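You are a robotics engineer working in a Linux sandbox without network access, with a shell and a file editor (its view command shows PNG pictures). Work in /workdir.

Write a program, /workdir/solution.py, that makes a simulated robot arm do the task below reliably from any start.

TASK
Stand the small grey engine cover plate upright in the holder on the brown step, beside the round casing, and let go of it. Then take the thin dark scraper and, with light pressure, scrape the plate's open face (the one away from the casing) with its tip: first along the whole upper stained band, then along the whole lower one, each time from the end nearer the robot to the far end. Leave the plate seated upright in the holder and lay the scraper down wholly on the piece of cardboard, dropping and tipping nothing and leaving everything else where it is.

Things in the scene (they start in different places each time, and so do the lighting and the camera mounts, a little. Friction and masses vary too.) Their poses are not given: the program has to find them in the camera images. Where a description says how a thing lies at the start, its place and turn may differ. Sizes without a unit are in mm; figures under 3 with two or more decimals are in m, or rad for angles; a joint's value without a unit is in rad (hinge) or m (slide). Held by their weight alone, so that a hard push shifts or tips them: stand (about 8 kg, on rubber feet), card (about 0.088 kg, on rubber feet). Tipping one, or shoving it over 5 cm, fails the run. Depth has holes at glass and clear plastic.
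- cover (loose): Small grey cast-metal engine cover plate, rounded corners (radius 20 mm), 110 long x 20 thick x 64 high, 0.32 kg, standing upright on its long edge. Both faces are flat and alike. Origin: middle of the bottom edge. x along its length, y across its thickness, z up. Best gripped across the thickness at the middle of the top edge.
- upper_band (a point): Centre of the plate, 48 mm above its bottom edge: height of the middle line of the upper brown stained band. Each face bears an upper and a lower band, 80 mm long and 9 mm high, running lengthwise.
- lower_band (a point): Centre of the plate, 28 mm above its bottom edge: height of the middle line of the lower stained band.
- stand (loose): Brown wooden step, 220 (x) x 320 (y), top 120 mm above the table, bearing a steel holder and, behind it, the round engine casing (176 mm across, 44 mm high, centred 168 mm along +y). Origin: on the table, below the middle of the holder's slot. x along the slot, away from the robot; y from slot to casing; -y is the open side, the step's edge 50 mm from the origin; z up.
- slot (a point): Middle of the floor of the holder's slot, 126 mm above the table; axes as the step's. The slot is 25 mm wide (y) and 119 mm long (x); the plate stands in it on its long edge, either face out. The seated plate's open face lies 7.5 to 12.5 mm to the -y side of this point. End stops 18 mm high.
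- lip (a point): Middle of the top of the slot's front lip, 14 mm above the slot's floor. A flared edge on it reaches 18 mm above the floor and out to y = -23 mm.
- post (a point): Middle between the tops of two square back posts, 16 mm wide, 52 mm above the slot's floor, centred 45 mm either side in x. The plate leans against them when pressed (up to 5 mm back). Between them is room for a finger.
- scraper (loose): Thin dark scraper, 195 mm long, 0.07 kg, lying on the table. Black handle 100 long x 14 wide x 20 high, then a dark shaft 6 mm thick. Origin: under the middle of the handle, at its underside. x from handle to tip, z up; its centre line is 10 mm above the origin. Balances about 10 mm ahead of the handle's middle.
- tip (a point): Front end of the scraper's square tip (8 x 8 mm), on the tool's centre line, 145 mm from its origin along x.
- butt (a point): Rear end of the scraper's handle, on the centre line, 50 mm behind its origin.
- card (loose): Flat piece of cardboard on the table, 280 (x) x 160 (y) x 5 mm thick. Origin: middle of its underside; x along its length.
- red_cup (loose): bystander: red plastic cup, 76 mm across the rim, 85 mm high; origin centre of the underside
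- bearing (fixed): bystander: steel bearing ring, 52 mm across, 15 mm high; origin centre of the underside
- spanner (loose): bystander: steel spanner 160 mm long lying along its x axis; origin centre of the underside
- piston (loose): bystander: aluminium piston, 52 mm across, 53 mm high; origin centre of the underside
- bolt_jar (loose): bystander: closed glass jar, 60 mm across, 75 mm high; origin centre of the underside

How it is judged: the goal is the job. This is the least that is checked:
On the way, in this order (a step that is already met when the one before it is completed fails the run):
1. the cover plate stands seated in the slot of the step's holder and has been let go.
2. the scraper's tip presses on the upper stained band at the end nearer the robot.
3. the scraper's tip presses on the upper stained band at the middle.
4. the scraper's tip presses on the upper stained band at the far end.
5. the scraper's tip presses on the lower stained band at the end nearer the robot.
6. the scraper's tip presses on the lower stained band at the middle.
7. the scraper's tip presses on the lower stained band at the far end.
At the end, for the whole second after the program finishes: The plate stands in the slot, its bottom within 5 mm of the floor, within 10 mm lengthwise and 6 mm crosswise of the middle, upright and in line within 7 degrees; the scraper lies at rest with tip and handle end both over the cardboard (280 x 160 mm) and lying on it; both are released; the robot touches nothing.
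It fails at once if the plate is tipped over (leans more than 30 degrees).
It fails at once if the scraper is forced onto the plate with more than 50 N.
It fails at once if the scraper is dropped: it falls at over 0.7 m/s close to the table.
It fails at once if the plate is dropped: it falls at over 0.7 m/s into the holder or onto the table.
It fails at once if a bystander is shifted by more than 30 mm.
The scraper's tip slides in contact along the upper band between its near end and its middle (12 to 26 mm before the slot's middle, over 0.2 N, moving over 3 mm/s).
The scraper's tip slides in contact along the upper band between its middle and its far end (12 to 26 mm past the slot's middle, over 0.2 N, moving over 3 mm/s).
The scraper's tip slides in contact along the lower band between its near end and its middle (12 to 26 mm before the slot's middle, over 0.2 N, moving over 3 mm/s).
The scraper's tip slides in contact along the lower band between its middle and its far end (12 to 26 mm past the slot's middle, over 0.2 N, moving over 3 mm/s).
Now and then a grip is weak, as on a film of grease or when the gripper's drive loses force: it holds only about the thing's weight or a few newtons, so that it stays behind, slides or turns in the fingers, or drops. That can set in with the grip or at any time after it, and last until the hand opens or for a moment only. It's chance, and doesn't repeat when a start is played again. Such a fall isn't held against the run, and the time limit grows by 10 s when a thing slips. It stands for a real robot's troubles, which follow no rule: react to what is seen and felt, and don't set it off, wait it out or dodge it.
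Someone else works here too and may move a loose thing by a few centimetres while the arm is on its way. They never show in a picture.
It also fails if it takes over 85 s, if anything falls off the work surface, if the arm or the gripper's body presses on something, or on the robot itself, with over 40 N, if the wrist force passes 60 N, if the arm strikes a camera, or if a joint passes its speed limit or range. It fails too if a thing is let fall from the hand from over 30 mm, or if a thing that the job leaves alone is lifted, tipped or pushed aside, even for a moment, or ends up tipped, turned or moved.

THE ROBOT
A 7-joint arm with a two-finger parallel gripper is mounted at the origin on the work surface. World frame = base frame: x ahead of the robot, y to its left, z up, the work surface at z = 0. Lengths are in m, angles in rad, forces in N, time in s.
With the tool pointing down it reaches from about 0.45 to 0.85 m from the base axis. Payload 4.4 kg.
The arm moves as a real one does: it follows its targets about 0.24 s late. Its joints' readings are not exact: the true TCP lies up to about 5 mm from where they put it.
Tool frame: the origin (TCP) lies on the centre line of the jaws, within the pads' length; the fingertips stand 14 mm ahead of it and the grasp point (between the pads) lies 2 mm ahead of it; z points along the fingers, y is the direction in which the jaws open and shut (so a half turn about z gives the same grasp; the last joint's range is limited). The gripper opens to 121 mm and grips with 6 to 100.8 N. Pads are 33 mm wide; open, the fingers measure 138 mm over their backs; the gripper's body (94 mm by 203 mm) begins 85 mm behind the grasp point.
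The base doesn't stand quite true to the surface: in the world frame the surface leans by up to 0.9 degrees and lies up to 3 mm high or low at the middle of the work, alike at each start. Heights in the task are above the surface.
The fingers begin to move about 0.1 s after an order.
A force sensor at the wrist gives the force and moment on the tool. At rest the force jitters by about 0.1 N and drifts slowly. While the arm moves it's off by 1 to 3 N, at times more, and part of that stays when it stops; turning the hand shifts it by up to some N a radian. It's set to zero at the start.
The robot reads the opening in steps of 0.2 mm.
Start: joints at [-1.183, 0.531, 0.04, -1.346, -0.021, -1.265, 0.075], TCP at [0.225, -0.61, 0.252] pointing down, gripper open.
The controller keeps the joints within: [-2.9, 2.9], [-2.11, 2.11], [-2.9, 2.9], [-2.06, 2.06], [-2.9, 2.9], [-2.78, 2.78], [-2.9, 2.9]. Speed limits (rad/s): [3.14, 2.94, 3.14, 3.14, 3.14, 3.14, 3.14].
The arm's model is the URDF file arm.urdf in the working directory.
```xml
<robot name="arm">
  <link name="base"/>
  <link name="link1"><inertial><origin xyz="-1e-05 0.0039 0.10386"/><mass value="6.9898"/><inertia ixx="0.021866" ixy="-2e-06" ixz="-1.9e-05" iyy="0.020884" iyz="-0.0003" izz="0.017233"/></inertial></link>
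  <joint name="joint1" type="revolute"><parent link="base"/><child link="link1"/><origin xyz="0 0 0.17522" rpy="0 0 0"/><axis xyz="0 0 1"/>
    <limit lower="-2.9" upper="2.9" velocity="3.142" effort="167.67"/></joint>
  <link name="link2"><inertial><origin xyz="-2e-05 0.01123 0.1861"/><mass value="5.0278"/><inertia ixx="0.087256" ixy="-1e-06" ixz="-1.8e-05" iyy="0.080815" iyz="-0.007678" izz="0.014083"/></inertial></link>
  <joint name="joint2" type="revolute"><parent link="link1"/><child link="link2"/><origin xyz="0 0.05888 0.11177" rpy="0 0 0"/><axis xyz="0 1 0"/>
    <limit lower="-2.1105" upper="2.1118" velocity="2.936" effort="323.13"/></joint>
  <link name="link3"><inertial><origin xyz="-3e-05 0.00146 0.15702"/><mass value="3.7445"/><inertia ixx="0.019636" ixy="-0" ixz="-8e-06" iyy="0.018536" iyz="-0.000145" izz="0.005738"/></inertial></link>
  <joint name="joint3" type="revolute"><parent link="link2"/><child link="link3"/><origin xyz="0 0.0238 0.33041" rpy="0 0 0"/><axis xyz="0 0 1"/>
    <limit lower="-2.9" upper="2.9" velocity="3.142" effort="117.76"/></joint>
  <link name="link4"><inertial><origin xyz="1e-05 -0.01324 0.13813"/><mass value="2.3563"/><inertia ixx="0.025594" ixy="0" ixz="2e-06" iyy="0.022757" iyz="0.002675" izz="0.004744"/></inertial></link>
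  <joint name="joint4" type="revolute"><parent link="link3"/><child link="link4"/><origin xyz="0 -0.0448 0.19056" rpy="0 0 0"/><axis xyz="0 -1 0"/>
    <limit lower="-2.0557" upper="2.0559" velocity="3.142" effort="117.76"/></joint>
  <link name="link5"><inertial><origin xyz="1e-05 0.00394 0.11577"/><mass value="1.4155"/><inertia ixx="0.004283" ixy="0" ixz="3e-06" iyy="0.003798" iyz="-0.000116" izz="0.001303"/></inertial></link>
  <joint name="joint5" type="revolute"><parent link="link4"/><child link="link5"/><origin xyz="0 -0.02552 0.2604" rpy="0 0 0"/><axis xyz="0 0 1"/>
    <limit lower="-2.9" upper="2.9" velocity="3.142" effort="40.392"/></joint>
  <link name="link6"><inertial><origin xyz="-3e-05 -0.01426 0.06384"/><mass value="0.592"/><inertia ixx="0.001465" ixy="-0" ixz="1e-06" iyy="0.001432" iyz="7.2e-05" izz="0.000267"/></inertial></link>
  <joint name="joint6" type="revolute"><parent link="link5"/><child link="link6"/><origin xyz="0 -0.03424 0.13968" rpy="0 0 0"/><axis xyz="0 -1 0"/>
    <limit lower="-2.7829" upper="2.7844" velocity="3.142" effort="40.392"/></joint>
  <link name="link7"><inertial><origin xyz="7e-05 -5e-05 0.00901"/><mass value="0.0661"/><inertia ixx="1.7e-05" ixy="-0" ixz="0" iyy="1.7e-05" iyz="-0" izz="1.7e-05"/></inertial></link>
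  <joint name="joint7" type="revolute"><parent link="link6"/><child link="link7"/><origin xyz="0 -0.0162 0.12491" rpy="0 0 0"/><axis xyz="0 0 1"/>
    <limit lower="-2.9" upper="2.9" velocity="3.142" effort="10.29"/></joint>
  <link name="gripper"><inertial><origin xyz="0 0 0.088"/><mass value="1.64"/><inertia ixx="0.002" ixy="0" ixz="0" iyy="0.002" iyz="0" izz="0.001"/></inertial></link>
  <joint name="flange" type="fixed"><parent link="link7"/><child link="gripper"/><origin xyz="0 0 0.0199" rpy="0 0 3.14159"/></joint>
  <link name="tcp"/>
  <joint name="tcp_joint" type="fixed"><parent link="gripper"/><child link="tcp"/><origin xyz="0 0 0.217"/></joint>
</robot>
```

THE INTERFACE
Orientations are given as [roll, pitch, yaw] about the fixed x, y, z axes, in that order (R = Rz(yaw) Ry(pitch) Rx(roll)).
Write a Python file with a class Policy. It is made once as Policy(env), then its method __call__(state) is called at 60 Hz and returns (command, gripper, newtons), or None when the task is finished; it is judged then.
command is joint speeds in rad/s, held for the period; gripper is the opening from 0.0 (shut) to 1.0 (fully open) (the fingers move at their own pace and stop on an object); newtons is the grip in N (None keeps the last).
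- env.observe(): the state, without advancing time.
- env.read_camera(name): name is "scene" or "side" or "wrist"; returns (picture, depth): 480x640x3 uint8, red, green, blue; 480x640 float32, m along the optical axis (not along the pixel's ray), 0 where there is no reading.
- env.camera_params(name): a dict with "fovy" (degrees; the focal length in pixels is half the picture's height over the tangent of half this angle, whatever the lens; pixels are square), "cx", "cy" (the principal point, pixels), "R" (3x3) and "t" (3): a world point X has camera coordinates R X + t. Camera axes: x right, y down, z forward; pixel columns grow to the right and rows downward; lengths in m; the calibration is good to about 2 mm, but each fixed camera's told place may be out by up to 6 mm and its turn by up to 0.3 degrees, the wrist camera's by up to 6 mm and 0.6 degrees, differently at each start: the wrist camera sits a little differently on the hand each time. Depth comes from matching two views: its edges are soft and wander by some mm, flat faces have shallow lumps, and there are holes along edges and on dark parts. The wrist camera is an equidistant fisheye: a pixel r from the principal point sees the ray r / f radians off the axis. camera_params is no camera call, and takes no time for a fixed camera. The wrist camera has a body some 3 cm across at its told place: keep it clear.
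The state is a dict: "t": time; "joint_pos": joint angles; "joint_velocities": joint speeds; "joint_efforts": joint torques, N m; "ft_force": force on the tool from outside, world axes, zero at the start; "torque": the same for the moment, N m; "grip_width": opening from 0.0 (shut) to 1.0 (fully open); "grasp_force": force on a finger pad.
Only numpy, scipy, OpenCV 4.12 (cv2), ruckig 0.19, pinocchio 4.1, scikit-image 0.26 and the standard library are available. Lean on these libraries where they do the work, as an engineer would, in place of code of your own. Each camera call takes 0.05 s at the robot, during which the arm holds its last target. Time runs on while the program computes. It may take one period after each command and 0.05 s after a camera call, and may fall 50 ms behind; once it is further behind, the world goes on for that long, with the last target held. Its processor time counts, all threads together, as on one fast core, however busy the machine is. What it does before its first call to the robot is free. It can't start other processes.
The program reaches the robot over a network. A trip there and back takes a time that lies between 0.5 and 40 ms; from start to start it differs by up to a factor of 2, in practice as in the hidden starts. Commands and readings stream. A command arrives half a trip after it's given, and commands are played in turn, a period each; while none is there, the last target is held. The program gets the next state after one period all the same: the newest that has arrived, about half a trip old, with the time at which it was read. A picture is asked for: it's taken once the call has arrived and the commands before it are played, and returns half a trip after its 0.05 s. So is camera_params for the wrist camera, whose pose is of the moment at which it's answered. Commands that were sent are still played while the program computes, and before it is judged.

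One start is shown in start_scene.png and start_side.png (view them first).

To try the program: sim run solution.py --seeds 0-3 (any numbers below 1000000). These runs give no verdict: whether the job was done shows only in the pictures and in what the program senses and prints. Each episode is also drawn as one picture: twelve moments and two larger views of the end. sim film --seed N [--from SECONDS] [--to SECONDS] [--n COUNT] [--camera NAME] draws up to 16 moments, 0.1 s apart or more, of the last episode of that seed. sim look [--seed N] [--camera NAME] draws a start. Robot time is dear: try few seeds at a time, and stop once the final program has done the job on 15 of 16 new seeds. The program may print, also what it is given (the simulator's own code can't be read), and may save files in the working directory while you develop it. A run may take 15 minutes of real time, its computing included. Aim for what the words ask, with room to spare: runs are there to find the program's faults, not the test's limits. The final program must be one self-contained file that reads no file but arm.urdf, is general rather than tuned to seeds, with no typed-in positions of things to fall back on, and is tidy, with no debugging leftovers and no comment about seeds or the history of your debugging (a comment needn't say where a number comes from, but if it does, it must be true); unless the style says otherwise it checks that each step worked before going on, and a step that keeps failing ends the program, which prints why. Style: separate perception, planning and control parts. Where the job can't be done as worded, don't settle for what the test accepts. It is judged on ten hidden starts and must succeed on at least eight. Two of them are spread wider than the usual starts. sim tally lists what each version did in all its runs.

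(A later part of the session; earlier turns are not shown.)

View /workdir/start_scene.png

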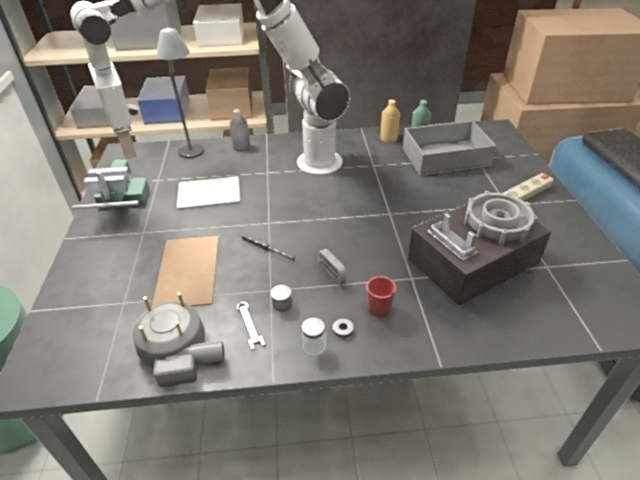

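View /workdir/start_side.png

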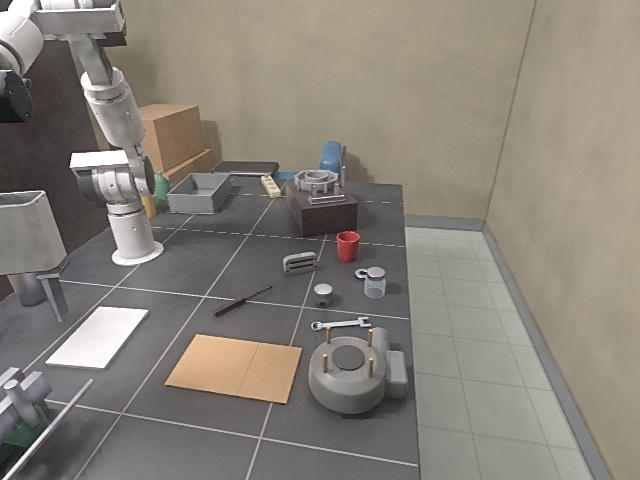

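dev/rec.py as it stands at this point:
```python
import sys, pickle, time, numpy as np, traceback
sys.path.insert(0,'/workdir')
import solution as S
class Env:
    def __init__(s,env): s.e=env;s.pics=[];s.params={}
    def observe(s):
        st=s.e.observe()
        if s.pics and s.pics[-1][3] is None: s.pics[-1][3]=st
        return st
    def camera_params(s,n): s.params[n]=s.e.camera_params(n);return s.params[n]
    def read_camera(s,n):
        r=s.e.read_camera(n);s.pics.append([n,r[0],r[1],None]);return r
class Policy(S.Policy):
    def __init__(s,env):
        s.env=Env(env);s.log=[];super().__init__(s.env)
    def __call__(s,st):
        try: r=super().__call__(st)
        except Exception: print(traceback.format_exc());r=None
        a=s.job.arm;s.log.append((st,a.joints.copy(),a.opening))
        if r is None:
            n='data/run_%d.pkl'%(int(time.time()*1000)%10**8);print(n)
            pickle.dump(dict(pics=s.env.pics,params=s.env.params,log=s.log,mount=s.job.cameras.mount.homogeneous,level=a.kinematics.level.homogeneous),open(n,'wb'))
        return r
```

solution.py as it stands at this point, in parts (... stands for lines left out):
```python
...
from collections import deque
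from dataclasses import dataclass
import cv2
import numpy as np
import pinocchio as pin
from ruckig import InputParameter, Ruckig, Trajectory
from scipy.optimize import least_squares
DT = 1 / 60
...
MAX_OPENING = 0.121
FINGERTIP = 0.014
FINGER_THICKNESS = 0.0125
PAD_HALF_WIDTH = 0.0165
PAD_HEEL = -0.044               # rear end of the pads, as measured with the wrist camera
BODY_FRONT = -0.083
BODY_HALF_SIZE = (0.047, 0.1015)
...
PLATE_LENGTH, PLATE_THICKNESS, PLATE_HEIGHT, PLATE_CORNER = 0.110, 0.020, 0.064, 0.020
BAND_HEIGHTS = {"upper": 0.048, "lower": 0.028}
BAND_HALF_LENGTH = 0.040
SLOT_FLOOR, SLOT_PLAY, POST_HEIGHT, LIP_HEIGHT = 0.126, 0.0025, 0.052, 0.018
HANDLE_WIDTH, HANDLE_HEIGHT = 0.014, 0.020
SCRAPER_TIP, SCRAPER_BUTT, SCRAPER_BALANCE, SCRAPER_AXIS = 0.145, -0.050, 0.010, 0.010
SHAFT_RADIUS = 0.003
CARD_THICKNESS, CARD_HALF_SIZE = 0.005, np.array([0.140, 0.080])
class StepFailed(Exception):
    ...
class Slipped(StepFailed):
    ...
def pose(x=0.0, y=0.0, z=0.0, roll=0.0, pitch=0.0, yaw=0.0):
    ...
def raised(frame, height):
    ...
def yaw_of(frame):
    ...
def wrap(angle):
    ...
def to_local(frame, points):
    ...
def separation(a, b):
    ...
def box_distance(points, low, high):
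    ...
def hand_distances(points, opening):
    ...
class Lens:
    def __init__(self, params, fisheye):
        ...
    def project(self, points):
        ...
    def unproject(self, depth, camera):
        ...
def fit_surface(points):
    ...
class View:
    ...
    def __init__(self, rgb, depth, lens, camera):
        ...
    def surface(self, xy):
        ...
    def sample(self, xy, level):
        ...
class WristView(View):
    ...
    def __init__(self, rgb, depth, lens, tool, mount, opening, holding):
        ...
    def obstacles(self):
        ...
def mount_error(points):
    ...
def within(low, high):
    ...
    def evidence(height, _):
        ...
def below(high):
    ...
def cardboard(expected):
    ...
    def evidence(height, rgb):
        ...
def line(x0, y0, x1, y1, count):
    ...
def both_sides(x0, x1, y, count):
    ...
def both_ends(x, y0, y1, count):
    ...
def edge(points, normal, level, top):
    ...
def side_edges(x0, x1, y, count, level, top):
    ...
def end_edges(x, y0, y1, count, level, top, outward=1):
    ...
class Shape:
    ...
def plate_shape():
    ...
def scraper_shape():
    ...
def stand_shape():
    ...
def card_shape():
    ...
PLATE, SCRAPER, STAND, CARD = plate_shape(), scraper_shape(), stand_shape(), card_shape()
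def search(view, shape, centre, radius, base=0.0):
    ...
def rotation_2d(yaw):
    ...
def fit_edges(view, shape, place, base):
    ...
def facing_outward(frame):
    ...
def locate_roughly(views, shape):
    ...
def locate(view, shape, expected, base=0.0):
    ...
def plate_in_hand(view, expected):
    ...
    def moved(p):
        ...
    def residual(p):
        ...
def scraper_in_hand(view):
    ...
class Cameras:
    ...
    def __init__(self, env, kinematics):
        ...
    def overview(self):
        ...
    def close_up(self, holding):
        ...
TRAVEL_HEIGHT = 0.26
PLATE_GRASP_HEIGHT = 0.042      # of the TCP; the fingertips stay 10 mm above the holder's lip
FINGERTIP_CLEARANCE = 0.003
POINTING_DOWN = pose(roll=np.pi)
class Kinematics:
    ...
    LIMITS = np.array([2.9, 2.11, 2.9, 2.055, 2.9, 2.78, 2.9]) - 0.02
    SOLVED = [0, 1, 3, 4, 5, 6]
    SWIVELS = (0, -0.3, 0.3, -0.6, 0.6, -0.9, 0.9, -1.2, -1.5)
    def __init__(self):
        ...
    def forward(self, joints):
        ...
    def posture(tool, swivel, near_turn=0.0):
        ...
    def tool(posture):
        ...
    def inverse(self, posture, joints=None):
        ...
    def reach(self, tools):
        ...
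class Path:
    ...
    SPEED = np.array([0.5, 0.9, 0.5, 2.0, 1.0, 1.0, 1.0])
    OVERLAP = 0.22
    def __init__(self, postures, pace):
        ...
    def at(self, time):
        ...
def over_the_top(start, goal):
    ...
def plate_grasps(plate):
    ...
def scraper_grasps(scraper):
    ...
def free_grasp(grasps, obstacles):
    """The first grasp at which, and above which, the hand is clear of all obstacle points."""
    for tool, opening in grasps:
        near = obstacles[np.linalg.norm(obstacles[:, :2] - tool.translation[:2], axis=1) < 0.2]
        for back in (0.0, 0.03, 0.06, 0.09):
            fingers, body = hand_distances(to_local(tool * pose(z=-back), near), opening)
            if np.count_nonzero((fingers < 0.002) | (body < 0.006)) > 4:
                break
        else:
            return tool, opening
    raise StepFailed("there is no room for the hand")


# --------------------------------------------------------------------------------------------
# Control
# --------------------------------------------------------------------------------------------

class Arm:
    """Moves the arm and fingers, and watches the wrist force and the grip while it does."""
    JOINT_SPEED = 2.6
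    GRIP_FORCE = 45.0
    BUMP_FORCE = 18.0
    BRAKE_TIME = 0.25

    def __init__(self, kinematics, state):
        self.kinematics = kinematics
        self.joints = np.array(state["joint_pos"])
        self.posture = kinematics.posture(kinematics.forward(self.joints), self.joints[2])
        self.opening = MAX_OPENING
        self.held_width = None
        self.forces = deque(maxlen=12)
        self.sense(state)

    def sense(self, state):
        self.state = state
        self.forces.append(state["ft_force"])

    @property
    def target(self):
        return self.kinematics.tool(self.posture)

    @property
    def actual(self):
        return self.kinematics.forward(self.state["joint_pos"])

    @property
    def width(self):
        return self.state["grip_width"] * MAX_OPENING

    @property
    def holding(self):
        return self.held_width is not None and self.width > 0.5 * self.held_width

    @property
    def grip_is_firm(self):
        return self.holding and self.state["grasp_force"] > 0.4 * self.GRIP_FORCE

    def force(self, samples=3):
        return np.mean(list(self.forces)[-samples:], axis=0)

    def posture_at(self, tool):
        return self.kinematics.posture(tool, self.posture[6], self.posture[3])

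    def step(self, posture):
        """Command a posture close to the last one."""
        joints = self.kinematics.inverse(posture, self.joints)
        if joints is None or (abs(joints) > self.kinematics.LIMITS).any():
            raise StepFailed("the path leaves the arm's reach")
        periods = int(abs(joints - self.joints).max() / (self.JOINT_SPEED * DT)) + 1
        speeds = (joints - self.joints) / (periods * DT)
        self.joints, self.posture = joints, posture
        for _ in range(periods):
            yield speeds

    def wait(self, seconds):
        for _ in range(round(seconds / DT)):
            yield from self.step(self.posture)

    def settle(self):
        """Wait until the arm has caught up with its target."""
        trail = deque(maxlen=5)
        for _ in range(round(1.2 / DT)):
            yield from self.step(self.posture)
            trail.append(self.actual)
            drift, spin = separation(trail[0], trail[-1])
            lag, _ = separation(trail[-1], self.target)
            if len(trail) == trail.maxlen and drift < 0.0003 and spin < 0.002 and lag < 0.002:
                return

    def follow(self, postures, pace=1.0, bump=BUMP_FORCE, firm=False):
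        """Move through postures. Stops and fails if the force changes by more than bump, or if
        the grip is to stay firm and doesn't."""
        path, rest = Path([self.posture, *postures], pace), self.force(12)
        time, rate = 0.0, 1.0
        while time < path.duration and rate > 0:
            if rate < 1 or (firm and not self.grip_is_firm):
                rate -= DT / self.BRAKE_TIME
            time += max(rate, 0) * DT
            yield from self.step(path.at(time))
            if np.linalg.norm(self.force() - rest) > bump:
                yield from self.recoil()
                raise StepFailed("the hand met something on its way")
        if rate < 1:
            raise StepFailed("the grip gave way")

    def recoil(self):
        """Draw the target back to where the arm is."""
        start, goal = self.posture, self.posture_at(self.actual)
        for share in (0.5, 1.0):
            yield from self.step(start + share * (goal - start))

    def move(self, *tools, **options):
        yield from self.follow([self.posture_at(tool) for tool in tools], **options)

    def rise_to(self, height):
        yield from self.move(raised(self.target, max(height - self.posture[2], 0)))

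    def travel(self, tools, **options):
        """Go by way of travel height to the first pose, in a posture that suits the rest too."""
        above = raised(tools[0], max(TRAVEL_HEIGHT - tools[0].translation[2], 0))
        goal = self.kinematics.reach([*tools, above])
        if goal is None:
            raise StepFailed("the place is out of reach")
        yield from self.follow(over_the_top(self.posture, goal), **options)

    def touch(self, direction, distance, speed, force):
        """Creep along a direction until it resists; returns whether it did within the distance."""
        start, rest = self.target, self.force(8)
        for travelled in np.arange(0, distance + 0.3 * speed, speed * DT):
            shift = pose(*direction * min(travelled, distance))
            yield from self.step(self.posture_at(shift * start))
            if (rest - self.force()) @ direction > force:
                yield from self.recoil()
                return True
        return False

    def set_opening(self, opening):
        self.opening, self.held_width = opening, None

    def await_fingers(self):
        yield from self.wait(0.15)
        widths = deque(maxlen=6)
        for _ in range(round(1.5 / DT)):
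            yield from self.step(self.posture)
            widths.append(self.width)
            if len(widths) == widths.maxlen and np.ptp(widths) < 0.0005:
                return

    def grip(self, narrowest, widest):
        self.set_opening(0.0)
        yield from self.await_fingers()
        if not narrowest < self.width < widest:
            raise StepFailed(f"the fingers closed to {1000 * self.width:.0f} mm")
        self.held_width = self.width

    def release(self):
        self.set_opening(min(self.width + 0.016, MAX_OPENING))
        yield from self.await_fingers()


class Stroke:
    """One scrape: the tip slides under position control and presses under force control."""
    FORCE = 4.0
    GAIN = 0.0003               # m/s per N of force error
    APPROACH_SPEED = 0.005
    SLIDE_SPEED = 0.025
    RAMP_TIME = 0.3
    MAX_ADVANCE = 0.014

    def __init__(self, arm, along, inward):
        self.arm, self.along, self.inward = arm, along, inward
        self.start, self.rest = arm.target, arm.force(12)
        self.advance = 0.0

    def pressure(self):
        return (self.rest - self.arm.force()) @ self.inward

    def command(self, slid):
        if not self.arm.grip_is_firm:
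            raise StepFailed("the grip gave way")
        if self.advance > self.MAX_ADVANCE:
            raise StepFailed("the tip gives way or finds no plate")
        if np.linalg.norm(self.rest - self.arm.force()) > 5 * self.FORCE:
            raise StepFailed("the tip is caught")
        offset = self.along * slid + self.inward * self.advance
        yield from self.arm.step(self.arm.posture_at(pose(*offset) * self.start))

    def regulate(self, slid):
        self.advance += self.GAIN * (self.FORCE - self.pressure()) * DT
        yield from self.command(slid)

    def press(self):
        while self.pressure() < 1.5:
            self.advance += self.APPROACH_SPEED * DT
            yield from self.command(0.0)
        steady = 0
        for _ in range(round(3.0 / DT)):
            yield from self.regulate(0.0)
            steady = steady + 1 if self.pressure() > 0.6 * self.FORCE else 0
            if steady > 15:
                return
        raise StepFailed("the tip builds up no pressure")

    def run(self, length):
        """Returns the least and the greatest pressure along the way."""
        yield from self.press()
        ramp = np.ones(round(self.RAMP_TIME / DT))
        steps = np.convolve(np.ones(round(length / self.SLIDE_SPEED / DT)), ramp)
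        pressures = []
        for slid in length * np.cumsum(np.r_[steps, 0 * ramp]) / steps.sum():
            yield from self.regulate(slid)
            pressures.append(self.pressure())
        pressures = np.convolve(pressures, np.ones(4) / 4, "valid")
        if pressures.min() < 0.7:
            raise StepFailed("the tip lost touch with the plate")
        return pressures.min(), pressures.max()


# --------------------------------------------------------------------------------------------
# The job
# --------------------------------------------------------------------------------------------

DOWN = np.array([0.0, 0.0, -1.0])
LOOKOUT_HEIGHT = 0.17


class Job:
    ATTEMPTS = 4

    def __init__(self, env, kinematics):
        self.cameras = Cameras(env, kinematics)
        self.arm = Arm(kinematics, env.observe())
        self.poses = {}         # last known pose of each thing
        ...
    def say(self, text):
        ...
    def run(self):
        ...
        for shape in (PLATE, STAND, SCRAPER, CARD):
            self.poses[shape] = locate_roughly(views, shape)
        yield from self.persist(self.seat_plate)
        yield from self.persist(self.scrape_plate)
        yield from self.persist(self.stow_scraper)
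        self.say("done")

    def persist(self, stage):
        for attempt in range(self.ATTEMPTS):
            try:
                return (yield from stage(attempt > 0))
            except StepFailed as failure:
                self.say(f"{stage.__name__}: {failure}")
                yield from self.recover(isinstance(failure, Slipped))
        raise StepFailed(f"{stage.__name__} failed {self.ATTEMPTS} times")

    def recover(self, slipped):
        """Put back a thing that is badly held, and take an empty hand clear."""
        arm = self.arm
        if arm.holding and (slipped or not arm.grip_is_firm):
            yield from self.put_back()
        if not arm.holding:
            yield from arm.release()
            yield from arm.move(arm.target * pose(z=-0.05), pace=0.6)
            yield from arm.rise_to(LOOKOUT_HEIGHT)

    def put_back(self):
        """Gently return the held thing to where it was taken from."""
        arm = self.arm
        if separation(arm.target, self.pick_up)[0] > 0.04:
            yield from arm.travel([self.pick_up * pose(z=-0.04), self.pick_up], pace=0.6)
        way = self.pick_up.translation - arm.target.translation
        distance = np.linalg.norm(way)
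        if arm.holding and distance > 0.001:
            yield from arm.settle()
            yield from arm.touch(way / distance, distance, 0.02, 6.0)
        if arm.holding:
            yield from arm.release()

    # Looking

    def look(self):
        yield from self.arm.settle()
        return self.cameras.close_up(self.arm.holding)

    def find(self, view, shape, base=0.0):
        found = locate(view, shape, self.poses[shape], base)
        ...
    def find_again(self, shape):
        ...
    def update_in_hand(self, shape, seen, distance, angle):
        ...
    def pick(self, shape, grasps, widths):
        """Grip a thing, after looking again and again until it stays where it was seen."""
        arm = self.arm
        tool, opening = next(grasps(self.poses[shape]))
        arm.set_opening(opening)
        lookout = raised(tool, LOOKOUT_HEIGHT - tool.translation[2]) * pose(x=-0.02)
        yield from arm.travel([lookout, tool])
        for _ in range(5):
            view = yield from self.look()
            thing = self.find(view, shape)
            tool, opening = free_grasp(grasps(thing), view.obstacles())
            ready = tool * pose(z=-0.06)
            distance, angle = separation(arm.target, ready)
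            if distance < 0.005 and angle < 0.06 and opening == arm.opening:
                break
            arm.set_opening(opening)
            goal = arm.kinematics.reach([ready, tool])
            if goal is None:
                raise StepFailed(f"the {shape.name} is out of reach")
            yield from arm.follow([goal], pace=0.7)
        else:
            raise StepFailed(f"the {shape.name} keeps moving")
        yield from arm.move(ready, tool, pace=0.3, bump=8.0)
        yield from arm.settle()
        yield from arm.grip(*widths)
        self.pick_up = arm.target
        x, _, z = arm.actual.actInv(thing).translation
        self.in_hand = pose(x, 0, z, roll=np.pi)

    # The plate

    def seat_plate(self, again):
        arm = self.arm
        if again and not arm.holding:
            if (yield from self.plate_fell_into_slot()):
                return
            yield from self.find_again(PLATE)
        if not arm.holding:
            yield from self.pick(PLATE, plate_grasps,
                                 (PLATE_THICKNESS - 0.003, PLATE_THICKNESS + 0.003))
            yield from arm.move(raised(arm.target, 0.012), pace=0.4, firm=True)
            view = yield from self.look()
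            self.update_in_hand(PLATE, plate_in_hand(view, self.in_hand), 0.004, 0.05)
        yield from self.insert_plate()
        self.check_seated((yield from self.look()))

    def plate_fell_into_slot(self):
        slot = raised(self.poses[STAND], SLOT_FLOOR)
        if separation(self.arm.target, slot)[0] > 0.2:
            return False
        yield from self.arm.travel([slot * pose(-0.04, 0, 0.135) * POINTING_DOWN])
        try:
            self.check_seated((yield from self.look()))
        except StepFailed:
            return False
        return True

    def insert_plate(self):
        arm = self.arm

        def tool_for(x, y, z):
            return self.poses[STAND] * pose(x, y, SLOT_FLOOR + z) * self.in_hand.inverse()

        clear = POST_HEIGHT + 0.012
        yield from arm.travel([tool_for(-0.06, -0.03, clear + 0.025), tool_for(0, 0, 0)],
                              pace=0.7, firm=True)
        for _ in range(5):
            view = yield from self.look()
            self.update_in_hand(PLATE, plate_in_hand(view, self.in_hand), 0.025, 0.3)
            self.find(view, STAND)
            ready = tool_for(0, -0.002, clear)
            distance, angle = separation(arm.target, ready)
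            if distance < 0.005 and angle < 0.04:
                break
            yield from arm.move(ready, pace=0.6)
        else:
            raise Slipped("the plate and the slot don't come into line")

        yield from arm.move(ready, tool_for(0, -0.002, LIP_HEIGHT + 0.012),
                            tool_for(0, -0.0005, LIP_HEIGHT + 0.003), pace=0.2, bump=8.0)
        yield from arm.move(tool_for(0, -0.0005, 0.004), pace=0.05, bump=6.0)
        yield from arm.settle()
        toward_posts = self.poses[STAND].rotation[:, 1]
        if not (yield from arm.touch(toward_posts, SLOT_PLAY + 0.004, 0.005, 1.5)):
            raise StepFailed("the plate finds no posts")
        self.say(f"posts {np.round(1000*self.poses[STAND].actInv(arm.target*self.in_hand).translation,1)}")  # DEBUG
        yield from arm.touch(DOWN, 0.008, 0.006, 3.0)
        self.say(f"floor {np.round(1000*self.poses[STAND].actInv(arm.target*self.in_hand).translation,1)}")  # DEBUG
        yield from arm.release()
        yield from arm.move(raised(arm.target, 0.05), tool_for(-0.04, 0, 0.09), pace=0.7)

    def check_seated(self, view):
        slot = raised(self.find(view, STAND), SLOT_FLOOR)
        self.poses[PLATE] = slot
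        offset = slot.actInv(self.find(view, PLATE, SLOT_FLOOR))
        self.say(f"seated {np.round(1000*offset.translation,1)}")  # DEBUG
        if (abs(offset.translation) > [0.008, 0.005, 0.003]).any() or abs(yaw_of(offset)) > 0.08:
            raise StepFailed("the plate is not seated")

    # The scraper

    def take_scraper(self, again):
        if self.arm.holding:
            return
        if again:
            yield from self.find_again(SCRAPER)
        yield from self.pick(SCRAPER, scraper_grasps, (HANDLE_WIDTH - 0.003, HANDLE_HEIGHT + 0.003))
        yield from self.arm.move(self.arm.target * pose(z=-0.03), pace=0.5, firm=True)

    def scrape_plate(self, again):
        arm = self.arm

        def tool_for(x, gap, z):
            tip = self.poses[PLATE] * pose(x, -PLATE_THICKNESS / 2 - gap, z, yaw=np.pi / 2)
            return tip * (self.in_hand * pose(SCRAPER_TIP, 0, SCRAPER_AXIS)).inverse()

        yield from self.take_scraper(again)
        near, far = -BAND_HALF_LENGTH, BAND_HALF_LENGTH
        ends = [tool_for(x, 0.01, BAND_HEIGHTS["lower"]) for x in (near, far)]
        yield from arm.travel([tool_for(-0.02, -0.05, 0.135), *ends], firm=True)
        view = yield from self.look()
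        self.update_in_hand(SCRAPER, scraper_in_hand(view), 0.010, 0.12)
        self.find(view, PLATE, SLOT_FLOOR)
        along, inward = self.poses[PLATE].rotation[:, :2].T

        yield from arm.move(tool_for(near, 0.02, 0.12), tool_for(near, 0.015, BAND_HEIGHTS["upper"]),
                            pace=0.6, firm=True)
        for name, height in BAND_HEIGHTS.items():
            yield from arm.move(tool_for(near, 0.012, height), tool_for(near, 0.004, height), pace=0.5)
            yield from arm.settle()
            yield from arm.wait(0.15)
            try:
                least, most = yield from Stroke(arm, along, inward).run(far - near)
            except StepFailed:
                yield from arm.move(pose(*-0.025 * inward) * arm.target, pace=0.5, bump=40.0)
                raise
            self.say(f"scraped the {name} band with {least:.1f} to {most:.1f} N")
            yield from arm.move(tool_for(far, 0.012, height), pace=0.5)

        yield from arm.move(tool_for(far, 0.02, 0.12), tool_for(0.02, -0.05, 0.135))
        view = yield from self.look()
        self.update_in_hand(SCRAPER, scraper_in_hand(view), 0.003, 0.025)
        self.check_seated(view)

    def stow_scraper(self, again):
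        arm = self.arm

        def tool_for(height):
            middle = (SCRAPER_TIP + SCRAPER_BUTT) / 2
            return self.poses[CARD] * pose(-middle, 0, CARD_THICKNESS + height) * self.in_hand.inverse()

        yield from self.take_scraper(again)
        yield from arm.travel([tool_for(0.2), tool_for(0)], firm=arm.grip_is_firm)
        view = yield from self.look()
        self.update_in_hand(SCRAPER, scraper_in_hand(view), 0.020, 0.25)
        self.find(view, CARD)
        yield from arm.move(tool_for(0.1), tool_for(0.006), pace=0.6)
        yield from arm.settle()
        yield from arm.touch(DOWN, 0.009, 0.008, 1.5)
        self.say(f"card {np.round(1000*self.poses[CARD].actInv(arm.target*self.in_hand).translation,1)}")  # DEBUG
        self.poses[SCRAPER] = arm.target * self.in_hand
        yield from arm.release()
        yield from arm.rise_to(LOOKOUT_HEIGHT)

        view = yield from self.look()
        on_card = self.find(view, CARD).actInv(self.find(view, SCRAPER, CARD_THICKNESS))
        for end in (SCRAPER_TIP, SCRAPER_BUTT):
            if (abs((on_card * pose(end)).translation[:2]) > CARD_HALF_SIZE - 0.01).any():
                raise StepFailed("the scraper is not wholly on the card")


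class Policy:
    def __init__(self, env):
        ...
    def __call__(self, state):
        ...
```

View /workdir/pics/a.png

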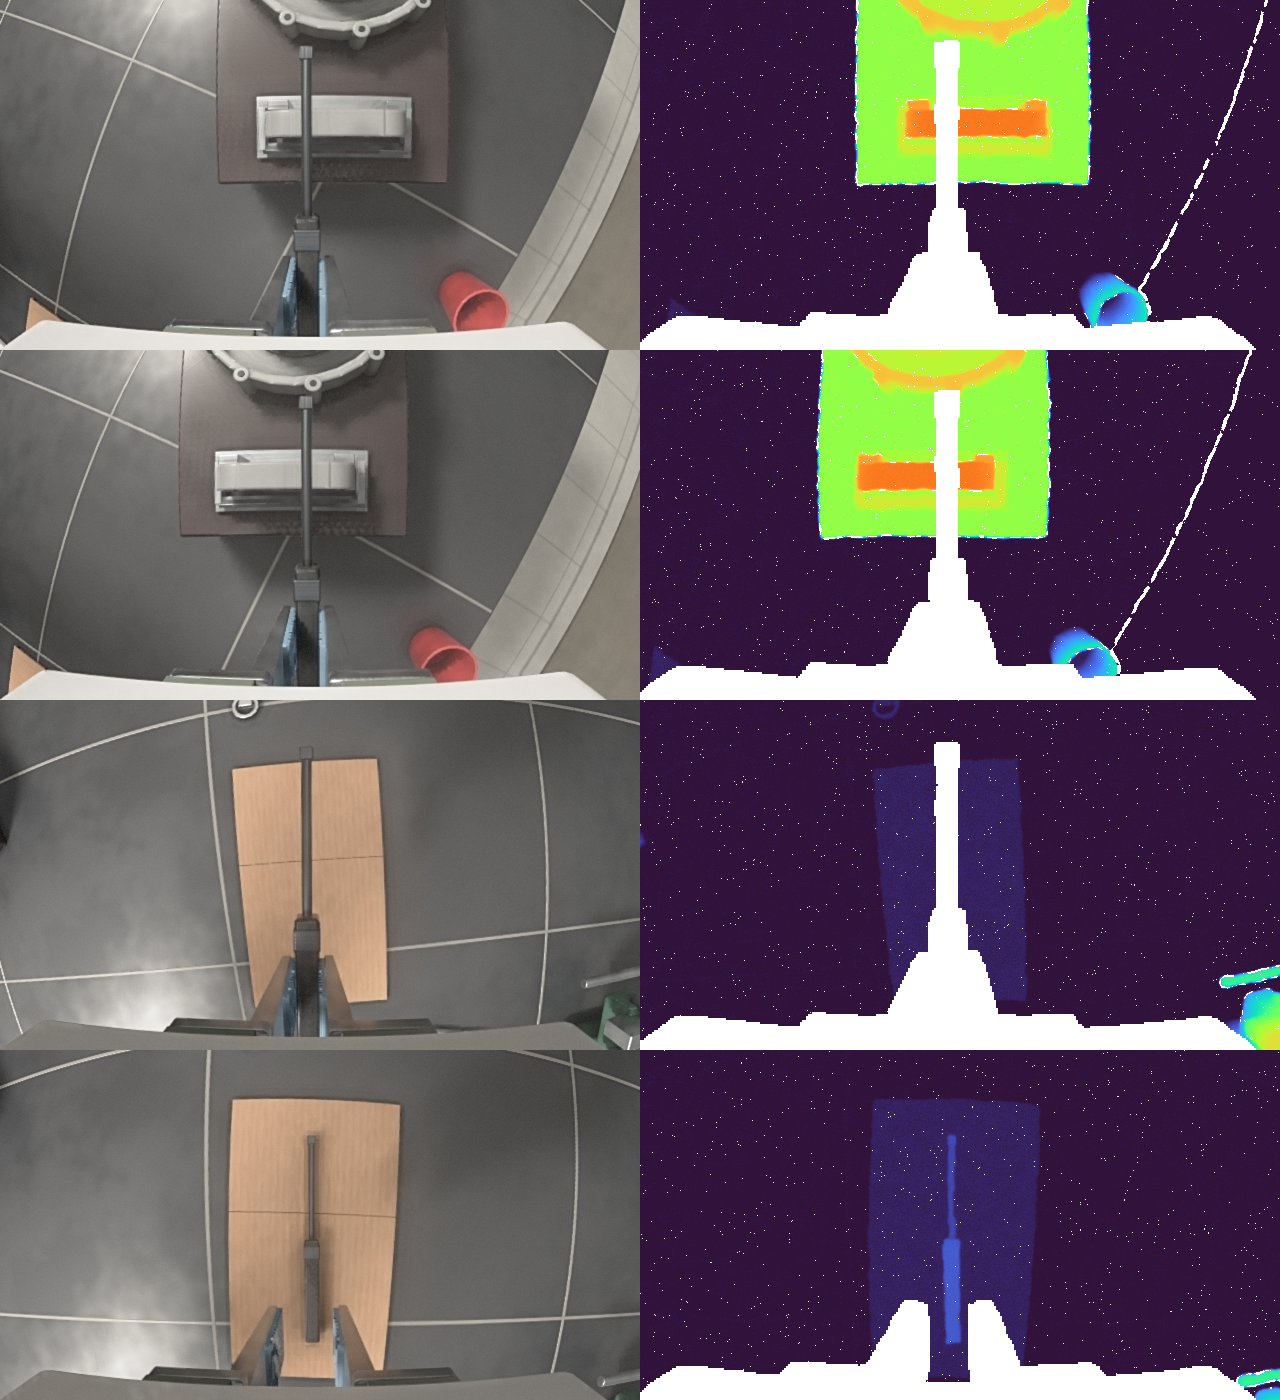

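```bash
cd /workdir; sim film --seed 1 --from 30.8 --to 41.4 --n 6 --camera wrist
```

```text
picture: /workdir/pics/part_1_1.png
```

View /workdir/pics/part_1_1.png

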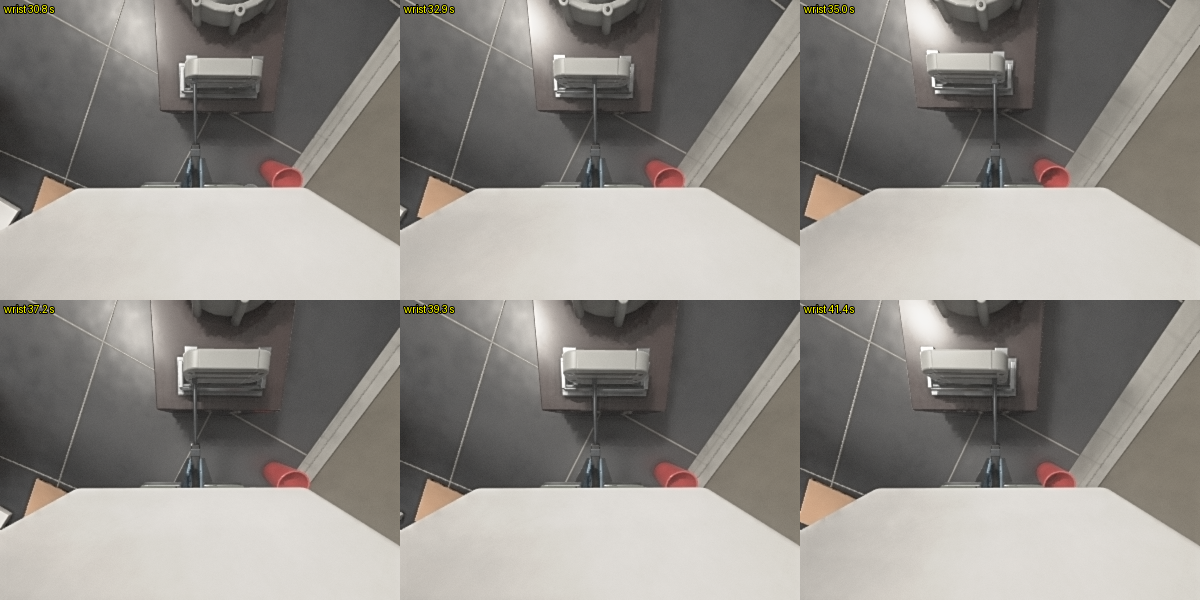

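```bash
cd /workdir; python3 - <<'E'
s=open('solution.py').read()
def rep(a,b,n=1):
    global s
    assert s.count(a)>=1,a
    s=s.replace(a,b)
rep('''        self.held_width = None
        self.forces''','''        self.forces''')
rep('''        return self.held_width is not None and self.width > 0.5 * self.held_width''','''        return self.opening == 0 and self.width > HANDLE_WIDTH - 0.003''')
rep('''        """Move through postures. Stops and fails if the force changes by more than bump, or if
        the grip is to stay firm and doesn't."""
        path, rest = Path([self.posture, *postures], pace), self.force(12)
''','''        """Move through postures. Stops and fails if the force changes by more than bump, if the
        load is lost, or if the grip is to stay firm and doesn't."""
        path, rest, loaded = Path([self.posture, *postures], pace), self.force(12), self.holding
''')
rep('''                raise StepFailed("the hand met something on its way")
''','''                raise StepFailed("the hand met something on its way")
            if loaded and not self.holding:
                yield from self.recoil()
                raise Slipped("it slipped out of the fingers")
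''')
rep('''        for share in (0.5, 1.0):
            yield from self.step(start + share * (goal - start))
''','''        periods = 2 + int(np.max(abs(goal - start) / Path.SPEED) / DT)
        for posture in np.linspace(start, goal, periods + 1)[1:]:
            yield from self.step(posture)
''')
rep('''    def set_opening(self, opening):
        self.opening, self.held_width = opening, None

''','')
rep('''        self.set_opening(0.0)''','''        self.opening = 0.0''')
rep('''            raise StepFailed(f"the fingers closed to {1000 * self.width:.0f} mm")
        self.held_width = self.width
''','''            width = self.width
            yield from self.release()
            raise StepFailed(f"the fingers closed to {1000 * width:.0f} mm")
''')
rep('''        self.set_opening(min(self.width + 0.016, MAX_OPENING))''','''        self.opening = min(max(self.width, HANDLE_WIDTH) + 0.016, MAX_OPENING)''')
rep("arm.set_opening(opening)","arm.opening = opening")
rep("GAIN = 0.0003 ","GAIN = 0.0004 ")
rep("SLIDE_SPEED = 0.025","SLIDE_SPEED = 0.030")
rep("while self.pressure() < 1.5:","while self.pressure() < 1.2:")
a=s.index("    def persist(self, stage):");b=s.index("    # Looking")
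s=s[:a]+'''    def persist(self, stage):
        """Try a stage until it works. It is told what went wrong the last time."""
        failure = None
        for _ in range(self.ATTEMPTS):
            try:
                return (yield from stage(failure))
            except StepFailed as error:
                self.say(f"{stage.__name__}: {error}")
                failure = error
        raise StepFailed(f"{stage.__name__} failed {self.ATTEMPTS} times, last because {failure}")

    def recover(self, failure, weak_grip_will_do):
        """Put back a thing that is badly held, and take an empty hand clear."""
        arm = self.arm
        if arm.holding:
            if not isinstance(failure, Slipped) and (arm.grip_is_firm or weak_grip_will_do):
                return
            yield from self.put_back()
        if arm.opening == 0:
            yield from arm.release()
        yield from arm.move(arm.target * pose(z=-0.05), pace=0.6)
        yield from arm.rise_to(LOOKOUT_HEIGHT)

    def put_back(self):
        """Gently lower the held thing where it was taken from."""
        arm = self.arm
        if separation(arm.target, self.pick_up)[0] > 0.03:
            yield from arm.travel([self.pick_up * pose(z=-0.025), self.pick_up], pace=0.6)
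        way = self.pick_up.translation - arm.target.translation
        distance = np.linalg.norm(way)
        if distance > 0.001:
            yield from arm.settle()
            yield from arm.touch(way / distance, distance, 0.012, 5.0)

'''+s[b:]
rep("ATTEMPTS = 4","ATTEMPTS = 6")
rep('''        for _ in range(5):
            view = yield from self.look()
            thing = self.find(view, shape)
            tool, opening = free_grasp(grasps(thing), view.obstacles())
''','''        tall = np.empty((0, 3))
        for _ in range(5):
            view = yield from self.look()
            thing = self.find(view, shape)
            obstacles = np.r_[tall, view.obstacles()]
            tall = obstacles[obstacles[:, 2] > PLATE_HEIGHT + 0.015]
            tool, opening = free_grasp(grasps(thing), obstacles)
''')
rep('''    def seat_plate(self, again):
        arm = self.arm
        if again and not arm.holding:
''','''    def seat_plate(self, failure):
        arm = self.arm
        if failure:
            yield from self.recover(failure, weak_grip_will_do=self.near_slot())
        if failure and not arm.holding:
''')
rep('''    def plate_fell_into_slot(self):
        slot = raised(self.poses[STAND], SLOT_FLOOR)
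        if separation(self.arm.target, slot)[0] > 0.2:
            return False
        yield from self.arm.travel([slot * pose(-0.04, 0, 0.135) * POINTING_DOWN])
''','''    def near_slot(self):
        x, y, z = self.poses[STAND].actInv(self.arm.target).translation
        return np.hypot(x, y) < 0.12 and z > SLOT_FLOOR

    def plate_fell_into_slot(self):
        if not self.near_slot():
            return False
        yield from self.arm.travel([self.poses[STAND] * pose(-0.04, 0, TRAVEL_HEIGHT) * POINTING_DOWN])
''')
rep('''                              pace=0.7, firm=True)''','''                              pace=0.7, firm=arm.grip_is_firm)''')
rep('''        yield from arm.move(ready, tool_for(0, -0.002, LIP_HEIGHT + 0.012),
                            tool_for(0, -0.0005, LIP_HEIGHT + 0.003), pace=0.2, bump=8.0)
        yield from arm.move(tool_for(0, -0.0005, 0.004), pace=0.05, bump=6.0)
''','''        yield from arm.move(ready, tool_for(0, -0.002, LIP_HEIGHT + 0.002), pace=0.1, bump=8.0)
        yield from arm.move(tool_for(0, -0.0005, 0.003), pace=0.035, bump=6.0)
''')
rep("arm.touch(DOWN, 0.008, 0.006, 3.0)","arm.touch(DOWN, 0.007, 0.005, 3.0)")
rep('''    def take_scraper(self, again):
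        if self.arm.holding:
            return
        if again:
''','''    def take_scraper(self, failure, weak_grip_will_do):
        if failure:
            yield from self.recover(failure, weak_grip_will_do)
        if self.arm.holding:
            return
        if failure:
''')
rep("def scrape_plate(self, again)","def scrape_plate(self, failure)")
rep("def stow_scraper(self, again)","def stow_scraper(self, failure)")
rep('''        yield from self.take_scraper(again)
        near''','''        yield from self.take_scraper(failure, weak_grip_will_do=False)
        near''')
rep("self.take_scraper(again)","self.take_scraper(failure, weak_grip_will_do=True)")
rep('''        self.find(view, PLATE, SLOT_FLOOR)
        along, inward = self.poses[PLATE].rotation[:, :2].T
''','''        self.check_seated(view)
        self.poses[PLATE].rotation = self.poses[STAND].rotation     # the posts line it up
        along, inward = self.poses[PLATE].rotation[:, :2].T
''')
rep("arm.move(tool_for(0.1), tool_for(0.006), pace=0.6)","arm.move(tool_for(0.1), tool_for(0.005), pace=0.6)")
rep("arm.touch(DOWN, 0.009, 0.008, 1.5)","arm.touch(DOWN, 0.008, 0.005, 1.5)")
rep("yield from arm.travel([tool_for(0.2), tool_for(0)], firm=arm.grip_is_firm)","yield from arm.travel([tool_for(0.2), tool_for(0)], pace=1.0 if arm.grip_is_firm else 0.6,\n                              firm=arm.grip_is_firm)")
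open('solution.py','w').write(s)
E
cat >> dev/rec.py <<'E'
_run=S.Stroke.run
def run(self,length):
    r=yield from _run(self,length)
    job=CUR[0].job;v=job.cameras.close_up(True);P=v.tool_points
    tip=(job.in_hand*S.pose(S.SCRAPER_TIP,0,S.SCRAPER_AXIS)).translation
    a=P[(abs(P[...,0]-tip[0]+.02)<.008)&(abs(P[...,1]-tip[1])<.001)&(abs(P[...,2]-tip[2])<.01)]
    b=P[(abs(P[...,0]-tip[0]-.007)<.004)&(abs(abs(P[...,1])-.02)<.008)&(P[...,2]<tip[2]-.008)&(P[...,2]>-.05)]
    s=np.sign(np.median(b[:,1])) if len(b) else 0
    lo=min(np.median(b[b[:,1]*k>0,2]) for k in(-1,1) if (b[:,1]*k>0).sum()>20)
    print('   tip centre above plate bottom: %.1f mm'%(64-1e3*(np.median(a[:,2])+.003-lo)))
    return r
S.Stroke.run=run
CUR=[];_i=Policy.__init__
def init(s,env): CUR[:]=[s];_i(s,env)
Policy.__init__=init
E
sim run dev/rec.py --seeds 0,2,4,5
```

```text
seed 0: ran (32.32 s, 1.48 s of it while the program computed)
  peaks (forces smoothed over 0.04 s; joint_speed as a share of its limit): {'wrist_N': 5.54, 'joint_speed': 0.64}
  printed:
      4.0 s  plate [ 587.  -225.2   -3.9] -7.7
      5.3 s  plate [ 586.8 -225.6   -4.1] -8.0
      7.9 s  in hand [-1.5 -0.  42.4] [180.   -0.2   0. ]
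     10.9 s  in hand [-1.4 -0.  42.4] [180.   -0.2   0. ]
     10.9 s  step [548.3 193.9  -5.2] 0.1
     12.2 s  in hand [-1.4 -0.  42.4] [180.   0.   0.]
     12.2 s  step [548.7 193.8  -4.8] 0.8
     16.0 s  posts [ -0.2   0.2 129.2]
     17.0 s  floor [  0.    0.2 125.9]
     19.0 s  step [548.1 193.7  -4.9] 0.3
     19.0 s  plate [549.1 194.7 121. ] 0.9
     19.0 s  seated [ 1.  1. -0.]
     22.3 s  scraper [559.9  52.2  -4.9] 167.2
     27.8 s  scraper [561.5  53.8  -5. ] 166.9
     30.8 s  scrape_plate: the path leaves the arm's reach
     30.8 s  scrape_plate: the path leaves the arm's reach
     30.9 s  scrape_plate: the path leaves the arm's reach
     30.9 s  scrape_plate: the path leaves the arm's reach
     30.9 s  scrape_plate: the path leaves the arm's reach
     31.0 s  scrape_plate: the path leaves the arm's reach
     31.0 s  giving up: scrape_plate failed 6 times, last because the path leaves the arm's reach
    data/run_16778923.pkl
seed 2: ran (77.25 s, 0.83 s of it while the program computed)
  peaks (forces smoothed over 0.04 s; joint_speed as a share of its limit): {'wrist_N': 7.6, 'joint_speed': 0.62}; upsets: ['cover was moved 19 mm at 2.7 s']
  printed:
      3.4 s  plate [515.4 -88.2   4. ] -42.4
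      4.7 s  plate [517.2 -88.8   3.7] -42.7
      7.3 s  in hand [-2.3  0.  42.7] [180.  -0.   0.]
     10.2 s  in hand [-2.3  0.  42.7] [180.   0.   0.]
     10.2 s  step [498.2 270.2   3.1] 2.6
     11.4 s  in hand [-2.3  0.  42.7] [ 1.8e+02 -1.0e-01  0.0e+00]
     11.4 s  step [497.5 271.8   3.3] 2.1
     15.4 s  posts [1.000e-01 1.500e+00 1.292e+02]
     16.6 s  floor [  0.4   1.5 125.5]
     18.5 s  step [498.1 270.6   3.5] 2.2
     18.5 s  plate [498.4 272.6 129.2] 1.2
     18.5 s  seated [ 0.5  2.  -0.3]
     20.8 s  scraper [548.2 -37.8   3.7] -28.4
     22.2 s  scraper [548.3 -37.1   3.5] -28.3
     27.0 s  in hand [-12.    0.1  17.7] [ 1.8e+02 -2.0e-01  1.0e-01]
     27.0 s  step [500.7 271.4   3.3] 2.2
     27.0 s  plate [498.2 273.3 128.8] 2.2
     27.0 s  seated [-2.5  2.  -0.5]
     33.7 s  scrape_plate: the tip builds up no pressure
     35.3 s  in hand [-15.2   0.6  17.9] [ 1.8e+02 -1.0e-01 -2.0e-01]
     35.3 s  step [500.8 271.4   3.3] 2.1
     35.3 s  plate [498.7 273.3 129.4] 2.0
     35.3 s  seated [-2.1  2.   0. ]
     42.0 s  scrape_plate: the tip builds up no pressure
     43.6 s  in hand [-18.6   0.3  18.6] [180.    0.2   0. ]
     43.6 s  step [499.3 271.5   3.4] 2.2
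     43.6 s  plate [498.5 273.4 128.8] 1.4
     43.6 s  seated [-0.7  1.9 -0.6]
     51.4 s  scrape_plate: the tip lost touch with the plate
     53.0 s  in hand [-22.    0.   19.5] [1.8e+02 1.0e-01 1.0e-01]
     53.0 s  step [499.6 271.8   3.5] 2.0
     53.0 s  plate [498.3 273.7 129. ] 1.1
     53.0 s  seated [-1.2  1.9 -0.5]
       tip centre above plate bottom: 48.8 mm
     59.6 s  scraped the upper band with 2.6 to 7.6 N
       tip centre above plate bottom: 29.0 mm
     65.8 s  scraped the lower band with 3.3 to 6.9 N
     67.8 s  in hand [-21.8  -0.9  19. ] [180.   -0.    0.7]
     67.8 s  step [499.3 272.2   3.4] 2.2
     67.8 s  plate [498.1 273.3 128.9] 1.7
     67.8 s  seated [-1.1  1.2 -0.6]
     70.5 s  in hand [-22.    0.2  19.2] [ 1.8e+02 -0.0e+00  1.0e-01]
     70.5 s  card [ 432.  -416.     5.5] -12.0
     73.9 s  card [-47.4  -0.2   5. ]
     75.8 s  card [ 424.  -424.     5.6] -9.0
     75.8 s  scraper [ 387.3 -406.8   10.9] -12.4
     75.8 s  done
    data/run_16855290.pkl
seed 4: ran (52.16 s, 1.39 s of it while the program computed)
  peaks (forces smoothed over 0.04 s; joint_speed as a share of its limit): {'wrist_N': 7.09, 'joint_speed': 0.56}
  printed:
      4.4 s  plate [630.7  16.3  -0.7] -4.1
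      5.7 s  plate [630.4  16.5  -0.7] -3.0
      8.3 s  in hand [-0.3 -0.  42.6] [180.   -0.2   0. ]
     10.7 s  in hand [-0.4 -0.  42.5] [180.   -0.3   0. ]
     10.7 s  step [582.5 190.7  -0.8] 2.1
     11.9 s  in hand [-0.4 -0.  42.5] [180.   -0.4   0. ]
     11.9 s  step [582.5 190.6  -0.7] 2.5
     15.8 s  posts [ -0.4   0.9 129.1]
     16.8 s  floor [ -0.    0.9 126.1]
     18.7 s  step [583.  190.1  -0.7] 2.5
     18.7 s  plate [582.9 191.9 125.2] 1.7
     18.7 s  seated [ 0.   1.8 -0.1]
     21.4 s  scraper [ 394.1 -263.6   -0.8] 48.6
     22.8 s  scraper [ 395.9 -262.7   -0.9] 48.8
     27.9 s  in hand [-12.7   0.5  17.3] [180.   -0.2  -0.7]
     27.9 s  step [582.8 189.5  -1.3] 1.8
     27.9 s  plate [580.9 191.4 124.5] 2.4
     27.9 s  seated [-1.8  2.  -0.2]
       tip centre above plate bottom: 48.3 mm
     34.7 s  scraped the upper band with 3.5 to 7.4 N
       tip centre above plate bottom: 28.1 mm
     41.3 s  scraped the lower band with 3.0 to 7.2 N
     43.2 s  in hand [-12.7   0.6  16.5] [180.   -0.7  -0.7]
     43.2 s  step [581.6 189.7  -1.1] 2.2
     43.2 s  plate [581.8 191.4 125.1] 2.3
     43.2 s  seated [0.3 1.7 0.2]
     45.4 s  in hand [-12.7   1.   17.3] [180.   -0.2  -0.9]
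     45.4 s  card [ 6.16e+02 -2.56e+02 -1.00e-01] -9.0
     48.8 s  card [-47.3  -0.2   5.4]
     50.7 s  card [ 6.16e+02 -2.64e+02  1.00e-01] -6.0
     50.7 s  scraper [ 570.6 -247.6    5.5] -9.4
     50.7 s  done
    data/run_16807789.pkl
seed 5: ran (58.98 s, 0.71 s of it while the program computed)
  peaks (forces smoothed over 0.04 s; joint_speed as a share of its limit): {'wrist_N': 25.64, 'joint_speed': 0.67}
  printed:
      3.4 s  plate [ 521.2 -141.1   -1.7] 67.0
      4.7 s  plate [ 521.  -141.7   -1.9] 67.6
      7.3 s  in hand [-0.1 -0.  42.1] [180.   -0.3   0. ]
     10.7 s  in hand [-0.1 -0.  42.1] [180.   -0.2   0. ]
     10.7 s  step [576.8 371.6  -0.6] 7.4
     11.9 s  in hand [-0.4 -0.  42.1] [180.   -0.4   0. ]
     11.9 s  step [576.  371.6  -0.7] 8.1
     15.9 s  posts [  0.2   1.5 129.3]
     16.9 s  floor [  0.5   1.5 126.3]
     18.9 s  step [ 5.759e+02  3.708e+02 -5.000e-01] 8.3
     18.9 s  plate [576.7 372.9 125.4] 7.0
     18.9 s  seated [ 1.1  1.9 -0.1]
     21.2 s  scraper [432.1  66.   -1.9] 52.8
     22.5 s  scraper [432.   65.6  -1.7] 53.1
     27.3 s  in hand [-9.9 -0.7 17.7] [180.    0.2   0.6]
     27.3 s  step [576.6 371.3  -1.1] 7.1
     27.3 s  plate [576.4 372.9 125. ] 8.1
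     27.3 s  seated [-0.   1.6  0.1]
     30.5 s  scrape_plate: the grip gave way
     32.1 s  in hand [-10.2  -0.8  19.6] [180.   -0.3   0.6]
     32.1 s  step [575.9 371.5  -1.2] 7.8
     32.1 s  plate [576.1 373.  125.1] 7.8
     32.1 s  seated [0.5 1.5 0.3]
       tip centre above plate bottom: 48.6 mm
     39.0 s  scraped the upper band with 3.7 to 7.3 N
       tip centre above plate bottom: 28.4 mm
     45.7 s  scraped the lower band with 3.4 to 7.0 N
     47.6 s  in hand [-20.4  -1.1  19.2] [180.   -0.6   0.7]
     47.6 s  scrape_plate: the scraper has moved 10 mm and turned 0 degrees in the fingers
     56.2 s  scraper [431.9  65.   -1.8] 52.6
     57.5 s  scrape_plate: the scraper is not where it was
    Traceback (most recent call last):
      File "/workdir/dev/rec.py", line 17, in __call__
        try: r=super().__call__(st)
               ~~~~~~~~~~~~~~~~^^^^
      File "/workdir/solution.py", line 1117, in __call__
        speeds = next(self.commands, None)
      File "/workdir/solution.py", line 852, in run
        yield from self.persist(self.scrape_plate)
      File "/workdir/solution.py", line 861, in persist
        return (yield from stage(failure))
                ^^^^^^^^^^^^^^^^^^^^^^^^^
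      File "/workdir/solution.py", line 1050, in scrape_plate
        yield from self.take_scraper(failure, weak_grip_will_do=False)
      File "/workdir/solution.py", line 1035, in take_scraper
        yield from self.recover(failure, weak_grip_will_do)
      File "/workdir/solution.py", line 876, in recover
        yield from arm.move(arm.target * pose(z=-0.05), pace=0.6)
      File "/workdir/solution.py", line 722, in move
        yield from self.follow([self.posture_at(tool) for tool in tools], **options)
      File "/workdir/solution.py", line 698, in follow
        path, rest, loaded = Path([self.posture, *postures], pace), self.force(12), self.holding
                             ~~~~^^^^^^^^^^^^^^^^^^^^^^^^^^^^^^^^^
      File "/workdir/solution.py", line 565, in __init__
        Ruckig(1).calculate(request, profile)
        ~~~~~~~~~~~~~~~~~~~^^^^^^^^^^^^^^^^^^
    ruckig.RuckigError: 
    [ruckig] error in step 1, dof: 0 input: 
    inp.current_position = [0]
    inp.current_velocity = [0]
    inp.current_acceleration = [0]
    inp.target_position = [0.1]
    inp.target_velocity = [0]
    inp.target_acceleration = [0]
    inp.max_velocity = [0.6]
    inp.max_acceleration = [1.8]
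    inp.max_jerk = [10.8]
    inp.max_position = [inf]
    inp.min_position = [-inf]
    
    
    data/run_16821226.pkl
seed 0 drawn, picture: /workdir/pics/film_23_0.png
seed 2 drawn, picture: /workdir/pics/film_23_2.png
seed 4 drawn, picture: /workdir/pics/film_23_4.png
seed 5 drawn, picture: /workdir/pics/film_23_5.png
4 run
```

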